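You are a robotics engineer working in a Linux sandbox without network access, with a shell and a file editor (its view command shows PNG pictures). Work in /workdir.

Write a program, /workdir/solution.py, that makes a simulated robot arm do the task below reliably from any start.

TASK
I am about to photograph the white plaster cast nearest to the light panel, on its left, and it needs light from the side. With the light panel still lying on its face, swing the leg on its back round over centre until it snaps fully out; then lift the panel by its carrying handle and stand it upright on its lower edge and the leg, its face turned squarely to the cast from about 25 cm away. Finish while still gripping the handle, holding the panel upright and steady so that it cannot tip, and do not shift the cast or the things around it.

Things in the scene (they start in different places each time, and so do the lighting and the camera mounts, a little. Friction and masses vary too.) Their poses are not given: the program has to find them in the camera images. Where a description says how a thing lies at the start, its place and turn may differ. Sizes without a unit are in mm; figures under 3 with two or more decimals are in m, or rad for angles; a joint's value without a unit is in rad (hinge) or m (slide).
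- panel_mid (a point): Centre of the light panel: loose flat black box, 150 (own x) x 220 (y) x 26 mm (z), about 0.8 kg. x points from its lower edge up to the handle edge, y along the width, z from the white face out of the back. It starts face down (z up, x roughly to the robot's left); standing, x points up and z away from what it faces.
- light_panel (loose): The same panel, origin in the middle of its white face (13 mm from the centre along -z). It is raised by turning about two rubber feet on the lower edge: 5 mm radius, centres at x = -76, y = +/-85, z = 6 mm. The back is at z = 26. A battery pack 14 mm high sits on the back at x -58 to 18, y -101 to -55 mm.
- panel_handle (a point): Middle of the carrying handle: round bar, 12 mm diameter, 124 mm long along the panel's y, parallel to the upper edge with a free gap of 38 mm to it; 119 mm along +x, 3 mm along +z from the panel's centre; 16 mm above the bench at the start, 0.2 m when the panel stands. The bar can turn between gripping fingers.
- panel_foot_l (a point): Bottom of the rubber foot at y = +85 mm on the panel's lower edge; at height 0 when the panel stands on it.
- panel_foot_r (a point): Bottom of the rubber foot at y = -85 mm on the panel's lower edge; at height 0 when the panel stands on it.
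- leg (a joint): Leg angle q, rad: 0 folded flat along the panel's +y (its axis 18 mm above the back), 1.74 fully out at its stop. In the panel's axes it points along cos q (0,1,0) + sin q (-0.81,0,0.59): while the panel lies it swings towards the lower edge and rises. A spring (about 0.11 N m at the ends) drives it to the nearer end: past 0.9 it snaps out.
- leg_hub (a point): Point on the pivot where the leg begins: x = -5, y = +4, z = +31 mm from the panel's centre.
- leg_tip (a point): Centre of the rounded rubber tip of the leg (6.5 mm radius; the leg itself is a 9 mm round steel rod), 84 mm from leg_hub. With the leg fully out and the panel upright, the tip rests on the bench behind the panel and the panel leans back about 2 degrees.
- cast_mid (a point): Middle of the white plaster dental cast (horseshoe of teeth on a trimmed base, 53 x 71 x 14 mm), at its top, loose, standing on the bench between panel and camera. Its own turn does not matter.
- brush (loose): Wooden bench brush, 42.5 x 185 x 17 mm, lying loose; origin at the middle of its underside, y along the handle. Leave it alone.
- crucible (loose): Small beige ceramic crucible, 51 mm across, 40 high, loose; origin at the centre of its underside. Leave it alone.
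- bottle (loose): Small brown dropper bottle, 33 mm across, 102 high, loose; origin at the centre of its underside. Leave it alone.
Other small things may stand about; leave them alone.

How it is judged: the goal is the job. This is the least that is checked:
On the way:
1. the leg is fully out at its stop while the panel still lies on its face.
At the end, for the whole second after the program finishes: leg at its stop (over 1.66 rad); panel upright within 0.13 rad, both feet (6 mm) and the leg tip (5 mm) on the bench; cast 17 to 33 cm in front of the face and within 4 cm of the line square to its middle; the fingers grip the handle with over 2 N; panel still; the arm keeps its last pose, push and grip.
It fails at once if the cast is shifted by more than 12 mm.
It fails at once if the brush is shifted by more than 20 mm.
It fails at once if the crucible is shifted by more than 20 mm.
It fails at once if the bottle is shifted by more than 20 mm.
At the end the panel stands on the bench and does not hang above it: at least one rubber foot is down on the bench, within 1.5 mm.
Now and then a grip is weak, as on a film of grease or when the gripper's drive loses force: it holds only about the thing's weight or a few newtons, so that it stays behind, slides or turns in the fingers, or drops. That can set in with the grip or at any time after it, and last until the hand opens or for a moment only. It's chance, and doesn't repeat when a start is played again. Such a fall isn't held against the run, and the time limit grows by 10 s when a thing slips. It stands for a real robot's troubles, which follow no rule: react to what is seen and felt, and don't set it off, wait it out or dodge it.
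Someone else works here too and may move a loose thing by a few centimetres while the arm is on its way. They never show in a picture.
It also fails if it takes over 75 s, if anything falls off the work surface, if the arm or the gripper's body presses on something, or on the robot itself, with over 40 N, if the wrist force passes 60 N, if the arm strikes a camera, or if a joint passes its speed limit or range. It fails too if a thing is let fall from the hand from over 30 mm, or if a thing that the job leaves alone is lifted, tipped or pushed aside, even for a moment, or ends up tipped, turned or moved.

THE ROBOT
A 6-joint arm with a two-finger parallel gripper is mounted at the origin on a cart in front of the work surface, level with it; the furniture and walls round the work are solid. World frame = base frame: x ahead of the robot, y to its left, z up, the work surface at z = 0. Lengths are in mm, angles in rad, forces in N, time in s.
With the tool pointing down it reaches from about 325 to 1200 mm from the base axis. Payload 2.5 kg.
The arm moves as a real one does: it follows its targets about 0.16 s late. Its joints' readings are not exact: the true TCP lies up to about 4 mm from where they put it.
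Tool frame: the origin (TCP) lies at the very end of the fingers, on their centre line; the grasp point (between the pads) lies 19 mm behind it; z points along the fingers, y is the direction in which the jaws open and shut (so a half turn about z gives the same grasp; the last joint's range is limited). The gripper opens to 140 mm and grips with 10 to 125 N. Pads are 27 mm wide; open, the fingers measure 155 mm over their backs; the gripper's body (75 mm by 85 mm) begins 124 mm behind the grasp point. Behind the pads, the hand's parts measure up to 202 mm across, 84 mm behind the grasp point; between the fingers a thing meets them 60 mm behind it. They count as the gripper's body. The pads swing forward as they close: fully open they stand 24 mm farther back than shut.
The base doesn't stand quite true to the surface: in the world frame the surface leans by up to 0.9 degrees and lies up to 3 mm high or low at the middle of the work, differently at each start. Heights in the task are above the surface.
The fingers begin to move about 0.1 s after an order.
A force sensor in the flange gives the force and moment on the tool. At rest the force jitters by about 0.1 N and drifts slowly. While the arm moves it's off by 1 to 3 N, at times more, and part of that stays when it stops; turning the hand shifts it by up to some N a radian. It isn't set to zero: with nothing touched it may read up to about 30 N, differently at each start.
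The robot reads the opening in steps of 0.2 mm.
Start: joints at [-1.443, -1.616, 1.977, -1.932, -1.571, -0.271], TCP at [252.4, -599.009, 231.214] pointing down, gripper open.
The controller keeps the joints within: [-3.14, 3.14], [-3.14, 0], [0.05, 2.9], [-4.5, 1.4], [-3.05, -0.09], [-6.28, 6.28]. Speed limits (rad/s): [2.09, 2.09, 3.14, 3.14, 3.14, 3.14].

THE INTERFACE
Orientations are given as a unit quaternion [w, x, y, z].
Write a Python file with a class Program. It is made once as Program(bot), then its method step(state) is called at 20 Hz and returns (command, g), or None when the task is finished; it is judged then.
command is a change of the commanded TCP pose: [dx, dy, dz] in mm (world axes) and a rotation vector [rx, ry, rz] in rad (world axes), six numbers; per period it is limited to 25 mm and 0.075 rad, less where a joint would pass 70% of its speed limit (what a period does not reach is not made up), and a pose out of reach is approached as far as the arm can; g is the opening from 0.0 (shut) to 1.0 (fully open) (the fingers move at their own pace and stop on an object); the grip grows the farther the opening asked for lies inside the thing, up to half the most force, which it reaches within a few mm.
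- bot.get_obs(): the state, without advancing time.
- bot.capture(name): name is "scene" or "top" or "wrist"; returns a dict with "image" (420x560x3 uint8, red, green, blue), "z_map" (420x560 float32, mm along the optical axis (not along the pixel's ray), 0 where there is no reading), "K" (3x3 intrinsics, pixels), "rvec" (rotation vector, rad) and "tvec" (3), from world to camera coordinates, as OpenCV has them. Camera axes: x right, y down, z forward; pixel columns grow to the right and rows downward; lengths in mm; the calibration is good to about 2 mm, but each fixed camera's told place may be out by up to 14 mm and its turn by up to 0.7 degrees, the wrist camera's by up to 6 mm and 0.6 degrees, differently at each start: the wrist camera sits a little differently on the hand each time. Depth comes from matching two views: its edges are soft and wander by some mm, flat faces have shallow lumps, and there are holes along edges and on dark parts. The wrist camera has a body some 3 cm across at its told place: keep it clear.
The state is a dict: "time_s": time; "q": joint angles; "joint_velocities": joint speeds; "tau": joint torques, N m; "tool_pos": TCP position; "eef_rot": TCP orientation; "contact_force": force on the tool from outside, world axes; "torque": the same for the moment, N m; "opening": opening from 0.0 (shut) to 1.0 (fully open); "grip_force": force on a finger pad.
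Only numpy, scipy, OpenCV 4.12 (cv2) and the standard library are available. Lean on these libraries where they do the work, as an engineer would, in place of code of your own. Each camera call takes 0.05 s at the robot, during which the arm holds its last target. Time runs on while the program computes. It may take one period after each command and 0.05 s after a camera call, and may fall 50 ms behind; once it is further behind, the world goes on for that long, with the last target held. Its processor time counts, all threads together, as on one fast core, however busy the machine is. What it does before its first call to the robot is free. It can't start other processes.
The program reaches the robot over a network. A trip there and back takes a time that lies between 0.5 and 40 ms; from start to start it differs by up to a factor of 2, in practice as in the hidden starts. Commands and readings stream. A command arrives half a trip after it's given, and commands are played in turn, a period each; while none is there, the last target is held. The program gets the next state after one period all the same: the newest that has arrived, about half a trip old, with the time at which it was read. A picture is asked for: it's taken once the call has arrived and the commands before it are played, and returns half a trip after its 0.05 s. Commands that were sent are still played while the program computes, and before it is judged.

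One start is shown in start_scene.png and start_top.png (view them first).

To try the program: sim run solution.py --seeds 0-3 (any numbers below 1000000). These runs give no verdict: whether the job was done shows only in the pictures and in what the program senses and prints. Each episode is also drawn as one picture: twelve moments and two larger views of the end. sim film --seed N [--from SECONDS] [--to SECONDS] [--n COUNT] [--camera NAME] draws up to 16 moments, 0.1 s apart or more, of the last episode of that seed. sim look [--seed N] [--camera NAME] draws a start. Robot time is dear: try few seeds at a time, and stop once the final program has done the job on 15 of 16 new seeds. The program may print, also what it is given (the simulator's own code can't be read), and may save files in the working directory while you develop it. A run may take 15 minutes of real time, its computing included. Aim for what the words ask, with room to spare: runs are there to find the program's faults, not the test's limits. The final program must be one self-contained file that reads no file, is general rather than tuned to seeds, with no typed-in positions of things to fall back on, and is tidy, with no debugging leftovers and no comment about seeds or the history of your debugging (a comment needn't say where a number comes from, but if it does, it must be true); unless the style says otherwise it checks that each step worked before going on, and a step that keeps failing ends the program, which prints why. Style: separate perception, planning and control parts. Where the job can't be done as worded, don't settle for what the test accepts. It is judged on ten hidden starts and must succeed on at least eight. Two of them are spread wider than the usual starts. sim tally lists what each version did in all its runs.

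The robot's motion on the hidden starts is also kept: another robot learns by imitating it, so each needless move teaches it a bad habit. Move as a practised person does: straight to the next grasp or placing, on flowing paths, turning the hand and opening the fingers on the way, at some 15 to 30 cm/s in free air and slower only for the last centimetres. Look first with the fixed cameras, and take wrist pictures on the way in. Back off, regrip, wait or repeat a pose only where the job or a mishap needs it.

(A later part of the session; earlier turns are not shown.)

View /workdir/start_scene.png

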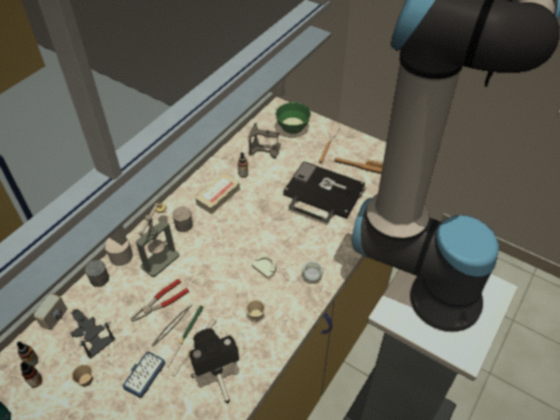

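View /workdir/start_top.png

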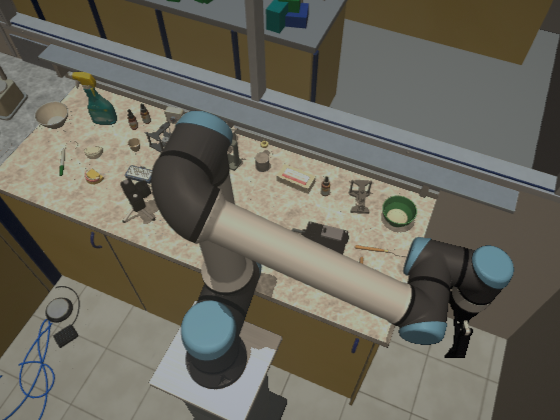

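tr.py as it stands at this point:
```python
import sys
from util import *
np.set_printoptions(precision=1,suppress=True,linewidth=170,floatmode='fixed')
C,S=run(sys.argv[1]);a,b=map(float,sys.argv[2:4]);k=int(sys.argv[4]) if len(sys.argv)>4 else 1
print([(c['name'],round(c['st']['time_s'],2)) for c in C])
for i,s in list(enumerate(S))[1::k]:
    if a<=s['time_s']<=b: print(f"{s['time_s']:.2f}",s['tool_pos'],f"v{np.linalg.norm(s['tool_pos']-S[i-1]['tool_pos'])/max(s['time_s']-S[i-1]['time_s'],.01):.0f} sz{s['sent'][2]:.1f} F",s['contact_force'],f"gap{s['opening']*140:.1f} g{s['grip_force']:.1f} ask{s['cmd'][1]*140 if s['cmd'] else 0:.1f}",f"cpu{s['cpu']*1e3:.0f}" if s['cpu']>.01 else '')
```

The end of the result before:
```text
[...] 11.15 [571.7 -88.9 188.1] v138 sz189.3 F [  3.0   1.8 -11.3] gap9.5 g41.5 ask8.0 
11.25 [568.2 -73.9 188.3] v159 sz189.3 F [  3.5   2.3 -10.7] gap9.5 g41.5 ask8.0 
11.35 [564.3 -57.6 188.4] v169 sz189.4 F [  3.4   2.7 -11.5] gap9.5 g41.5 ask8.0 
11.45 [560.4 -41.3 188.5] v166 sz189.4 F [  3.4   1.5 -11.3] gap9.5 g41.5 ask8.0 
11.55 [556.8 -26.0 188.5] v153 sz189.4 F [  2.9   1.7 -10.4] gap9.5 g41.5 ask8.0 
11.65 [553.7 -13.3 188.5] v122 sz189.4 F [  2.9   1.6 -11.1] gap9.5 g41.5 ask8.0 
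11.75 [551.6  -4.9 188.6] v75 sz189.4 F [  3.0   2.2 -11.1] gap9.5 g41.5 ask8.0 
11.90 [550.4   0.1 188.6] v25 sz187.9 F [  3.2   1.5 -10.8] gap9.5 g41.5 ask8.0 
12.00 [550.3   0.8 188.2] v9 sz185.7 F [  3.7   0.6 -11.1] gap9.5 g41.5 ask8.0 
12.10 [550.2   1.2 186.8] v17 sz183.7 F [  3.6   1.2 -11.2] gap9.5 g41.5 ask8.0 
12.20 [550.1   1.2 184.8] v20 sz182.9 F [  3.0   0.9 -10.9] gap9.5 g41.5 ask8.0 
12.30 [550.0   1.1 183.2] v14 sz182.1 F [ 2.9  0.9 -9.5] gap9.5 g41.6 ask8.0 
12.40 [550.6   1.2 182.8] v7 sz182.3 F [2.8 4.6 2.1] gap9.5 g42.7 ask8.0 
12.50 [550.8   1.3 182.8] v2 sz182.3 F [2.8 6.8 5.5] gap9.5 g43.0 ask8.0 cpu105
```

```bash
cd /workdir; sim tally | tail -3; python3 tr.py 3 6.0 11 1 | cut -c1-110; sim film --seed 1 --from 5.5 --to 6.6 --n 12 --camera wrist
```

```text
version 4, dev.py: 2 runs, on seeds 0-1; peak wrist force 21 N, highest fall 0 mm, largest shift of a thing to be left alone 0 mm
version 5, dev.py: 4 runs, on seeds 1-4; peak wrist force 47 N, highest fall 0 mm, largest shift of a thing to be left alone 0 mm
The program as it stands hasn't run.
[('wrist', 0.05), ('scene', 0.11), ('wrist', 2.36), ('wrist', 4.47), ('scene', 5.62), ('wrist', 9.07), ('wrist
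6.02 [486.5  95.0   6.3] v35 sz24.8 F [ 0.9  3.2 -4.6] gap10.9 g13.0 ask10.5 
6.07 [486.4  94.6   9.2] v59 sz32.4 F [ 0.4  3.4 -4.6] gap10.9 g13.0 ask10.5 
6.12 [486.3  93.9  13.5] v86 sz40.2 F [ 0.2  3.8 -4.4] gap10.9 g12.9 ask10.5 
6.17 [486.3  92.9  18.9] v111 sz48.4 F [-0.0  4.0 -3.8] gap10.9 g12.9 ask10.5 
6.22 [486.3  91.5  25.3] v130 sz56.8 F [-1.0  4.3 -3.7] gap10.9 g12.9 ask10.5 
6.27 [486.4  89.8  32.3] v145 sz65.4 F [-0.3  5.2 -3.7] gap10.9 g12.9 ask10.5 
6.32 [486.5  87.6  39.9] v157 sz74.1 F [-0.5  4.9 -3.8] gap10.9 g12.8 ask10.5 
6.37 [486.6  85.0  47.8] v167 sz82.8 F [-0.4  5.4 -3.1] gap10.9 g12.8 ask10.5 
6.42 [486.7  81.9  56.0] v176 sz91.5 F [ 0.2  5.2 -3.0] gap10.9 g12.8 ask10.5 
6.47 [486.8  78.4  64.5] v183 sz99.8 F [ 0.0  5.0 -2.5] gap10.9 g12.7 ask10.5 
6.52 [486.9  74.3  73.0] v189 sz108.0 F [-1.0  5.2 -2.1] gap10.9 g12.7 ask10.5 
6.57 [487.1  69.7  81.6] v194 sz115.8 F [-0.4  6.1 -1.0] gap10.9 g12.7 ask10.5 
6.62 [487.2  64.7  90.0] v197 sz123.2 F [-0.0  6.2 -0.4] gap10.9 g12.6 ask10.5 
6.67 [487.4  59.2  98.3] v199 sz130.3 F [-0.0  6.7 -0.3] gap10.9 g12.6 ask10.5 
6.72 [487.6  53.3 106.4] v200 sz137.1 F [-0.6  6.9  0.1] gap10.9 g12.6 ask10.5 
6.77 [487.8  47.0 114.2] v201 sz143.5 F [-0.1  8.0  1.3] gap10.9 g12.6 ask10.5 
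6.82 [488.0  40.3 121.7] v201 sz149.4 F [-0.7  7.5  2.5] gap10.9 g12.7 ask10.5 
6.87 [488.3  33.3 128.8] v201 sz154.9 F [-0.7  8.6  3.3] gap10.9 g12.7 ask10.5 
6.92 [488.6  25.9 135.7] v201 sz159.8 F [-0.6  9.7  5.8] gap10.9 g12.8 ask10.5 
6.97 [489.0  18.2 142.2] v201 sz164.1 F [-1.6 12.7  8.9] gap10.9 g13.1 ask10.5 
7.02 [489.4  10.1 148.2] v201 sz167.7 F [-1.9 12.2 13.3] gap10.9 g13.4 ask11.4 
7.07 [489.8   1.8 153.8] v201 sz170.8 F [-5.4 16.5 21.1] gap10.9 g14.2 ask11.4 
7.12 [490.4  -6.9 159.0] v202 sz173.3 F [-3.4 17.1 20.4] gap10.9 g14.3 ask11.4 
7.17 [490.8 -16.2 163.4] v206 sz175.3 F [-0.5  8.1 10.6] gap11.4 g7.4 ask11.4 
7.22 [491.1 -25.6 167.0] v202 sz176.8 F [-0.0  7.3 10.1] gap11.4 g7.3 ask11.4 
7.27 [491.5 -35.1 170.2] v200 sz177.8 F [-0.4  6.7 10.8] gap11.4 g7.4 ask11.4 
7.32 [491.8 -44.7 172.8] v198 sz178.4 F [-0.7  5.8 11.4] gap11.4 g7.6 ask11.4 
7.37 [492.2 -54.2 174.9] v195 sz178.6 F [-0.0  5.2 11.8] gap11.4 g7.7 ask11.4 
7.42 [492.6 -63.5 176.6] v190 sz178.5 F [-0.4  4.4 11.4] gap11.4 g7.8 ask11.4 
7.47 [493.0 -72.6 177.8] v184 sz178.1 F [ 0.2  3.7 12.2] gap11.5 g8.0 ask11.4 
7.52 [493.4 -81.4 178.5] v176 sz177.6 F [ 0.6  2.8 11.3] gap11.5 g8.1 ask11.4 
7.57 [493.8 -89.7 178.9] v166 sz177.1 F [ 0.4  1.8 12.0] gap11.5 g8.2 ask11.4 
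7.62 [494.1 -97.4 179.0] v155 sz176.7 F [-0.1  1.4 12.2] gap11.5 g8.3 ask11.4 
7.67 [ 494.4 -104.4  178.8] v140 sz176.4 F [ 0.0  0.3 13.0] gap11.5 g8.4 ask11.4 
7.72 [ 494.6 -110.3  178.6] v120 sz176.2 F [ 0.2 -0.5 12.5] gap11.5 g8.5 ask11.4 
7.77 [ 494.8 -115.2  178.3] v97 sz176.2 F [ 0.5 -0.7 12.4] gap11.5 g8.5 ask11.4 
7.82 [ 494.9 -118.9  178.0] v74 sz176.2 F [ 0.6 -1.2 13.0] gap11.5 g8.6 ask11.4 
7.87 [ 495.0 -121.4  177.8] v50 sz176.2 F [ 0.6 -1.2 14.0] gap11.5 g8.7 ask8.0 
7.92 [ 495.1 -122.9  177.7] v32 sz176.2 F [ 0.4 -0.9 13.9] gap11.5 g8.7 ask8.0 
7.97 [ 495.1 -123.9  177.7] v18 sz176.8 F [ 0.8 -0.6 13.9] gap11.5 g8.7 ask8.0 cpu20
8.02 [ 495.2 -124.5  177.8] v12 sz178.0 F [-0.9 -0.4 16.4] gap9.7 g43.3 ask8.0 
8.07 [ 495.2 -124.7  177.8] v5 sz179.8 F [ 0.8 -0.1 13.0] gap9.7 g43.4 ask8.0 
8.12 [ 495.0 -124.7  177.9] v4 sz181.6 F [ 3.6 -0.5  5.1] gap9.7 g42.9 ask8.0 
8.17 [ 494.7 -124.5  178.2] v9 sz183.4 F [ 3.7  0.0 -2.8] gap9.7 g42.4 ask8.0 
8.22 [ 494.1 -123.9  178.8] v20 sz184.6 F [ 1.0 -0.2 -9.7] gap9.5 g42.0 ask8.0 
8.27 [ 493.3 -123.0  179.6] v30 sz185.2 F [ 0.5 -0.2 -9.2] gap9.5 g42.0 ask8.0 
8.32 [ 492.3 -121.4  180.8] v44 sz185.2 F [ 0.1 -1.4 -8.8] gap9.5 g42.0 ask8.0 
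8.37 [ 491.1 -118.9  182.1] v62 sz185.2 F [ 0.7 -1.5 -8.4] gap9.5 g42.0 ask8.0 
8.42 [ 489.3 -115.2  183.1] v85 sz185.2 F [ 1.1 -1.7 -8.9] gap9.5 g42.0 ask8.0 
8.47 [ 486.9 -110.3  183.8] v110 sz185.2 F [ 1.3 -1.2 -8.3] gap9.5 g42.0 ask8.0 
8.52 [ 483.9 -104.4  184.1] v133 sz185.2 F [ 1.5 -1.0 -8.5] gap9.5 g42.0 ask8.0 
8.57 [480.5 -97.7 184.3] v149 sz185.2 F [ 1.1 -0.3 -9.1] gap9.5 g42.0 ask8.0 
8.62 [476.9 -90.5 184.4] v160 sz185.2 F [ 0.1 -0.3 -8.7] gap9.5 g42.0 ask8.0 
8.67 [473.2 -83.1 184.4] v166 sz185.2 F [ 0.1 -0.0 -8.3] gap9.5 g42.0 ask8.0 
8.72 [469.5 -75.7 184.5] v165 sz185.2 F [-0.2 -0.1 -9.4] gap9.5 g42.0 ask8.0 
8.77 [465.9 -68.5 184.5] v162 sz185.2 F [-0.4  0.6 -8.9] gap9.5 g42.0 ask8.0 
8.82 [462.5 -61.8 184.5] v150 sz185.2 F [-0.2  0.7 -9.3] gap9.5 g42.0 ask8.0 
8.87 [459.5 -56.0 184.5] v130 sz185.2 F [-1.1  0.7 -9.3] gap9.5 g42.0 ask8.0 
8.92 [457.1 -51.3 184.4] v106 sz185.2 F [-0.5  0.8 -9.0] gap9.5 g42.0 ask8.0 
8.97 [455.3 -47.8 184.4] v80 sz185.2 F [ 0.1  0.7 -9.3] gap9.5 g42.0 ask8.0 
9.02 [454.0 -45.4 184.4] v54 sz184.8 F [-0.2  0.6 -9.1] gap9.5 g42.0 ask8.0 cpu110
9.18 [452.6 -42.5 184.4] v20 sz184.0 F [-0.2  0.0 -8.7] gap9.5 g42.0 ask8.0 
9.22 [452.4 -42.2 184.3] v6 sz182.9 F [-0.2  0.2 -8.8] gap9.5 g42.0 ask8.0 
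9.28 [452.3 -42.1 184.1] v6 sz181.6 F [-0.6 -0.1 -8.7] gap9.5 g42.0 ask8.0 
9.32 [452.3 -41.9 183.5] v11 sz180.3 F [-0.5 -0.0 -8.4] gap9.5 g42.0 ask8.0 
9.38 [452.3 -41.9 182.7] v15 sz179.2 F [-0.5  0.2 -8.6] gap9.5 g42.0 ask8.0 
9.43 [452.2 -41.8 181.8] v20 sz178.5 F [-0.4 -0.1 -8.2] gap9.5 g42.0 ask8.0 
9.47 [452.2 -41.9 180.7] v21 sz178.1 F [-0.1 -0.6 -8.4] gap9.5 g42.0 ask8.0 
9.53 [452.2 -41.9 179.7] v20 sz177.7 F [-0.0 -0.6 -8.3] gap9.5 g42.0 ask8.0 
9.57 [452.3 -42.0 178.9] v17 sz177.3 F [-0.3 -0.1 -7.0] gap9.5 g42.2 ask8.0 
9.62 [452.5 -42.0 178.5] v9 sz177.9 F [-3.1  5.4  8.1] gap9.5 g43.7 ask8.0 
9.68 [452.9 -42.1 178.6] v9 sz177.9 F [-4.5  7.0 16.1] gap9.5 g44.5 ask8.0 
9.72 [453.2 -42.1 178.7] v6 sz177.9 F [-5.2  8.4 19.6] gap9.5 g44.8 ask8.0 
9.78 [453.2 -42.0 178.8] v3 sz177.9 F [-5.7  9.2 21.5] gap9.5 g45.0 ask8.0 cpu55
9.88 [453.3 -41.9 179.1] v2 sz177.9 F [-6.3 10.2 25.4] gap9.5 g45.4 ask0.0 
picture: /workdir/pics/part_0_1.png
```

View /workdir/pics/part_0_1.png

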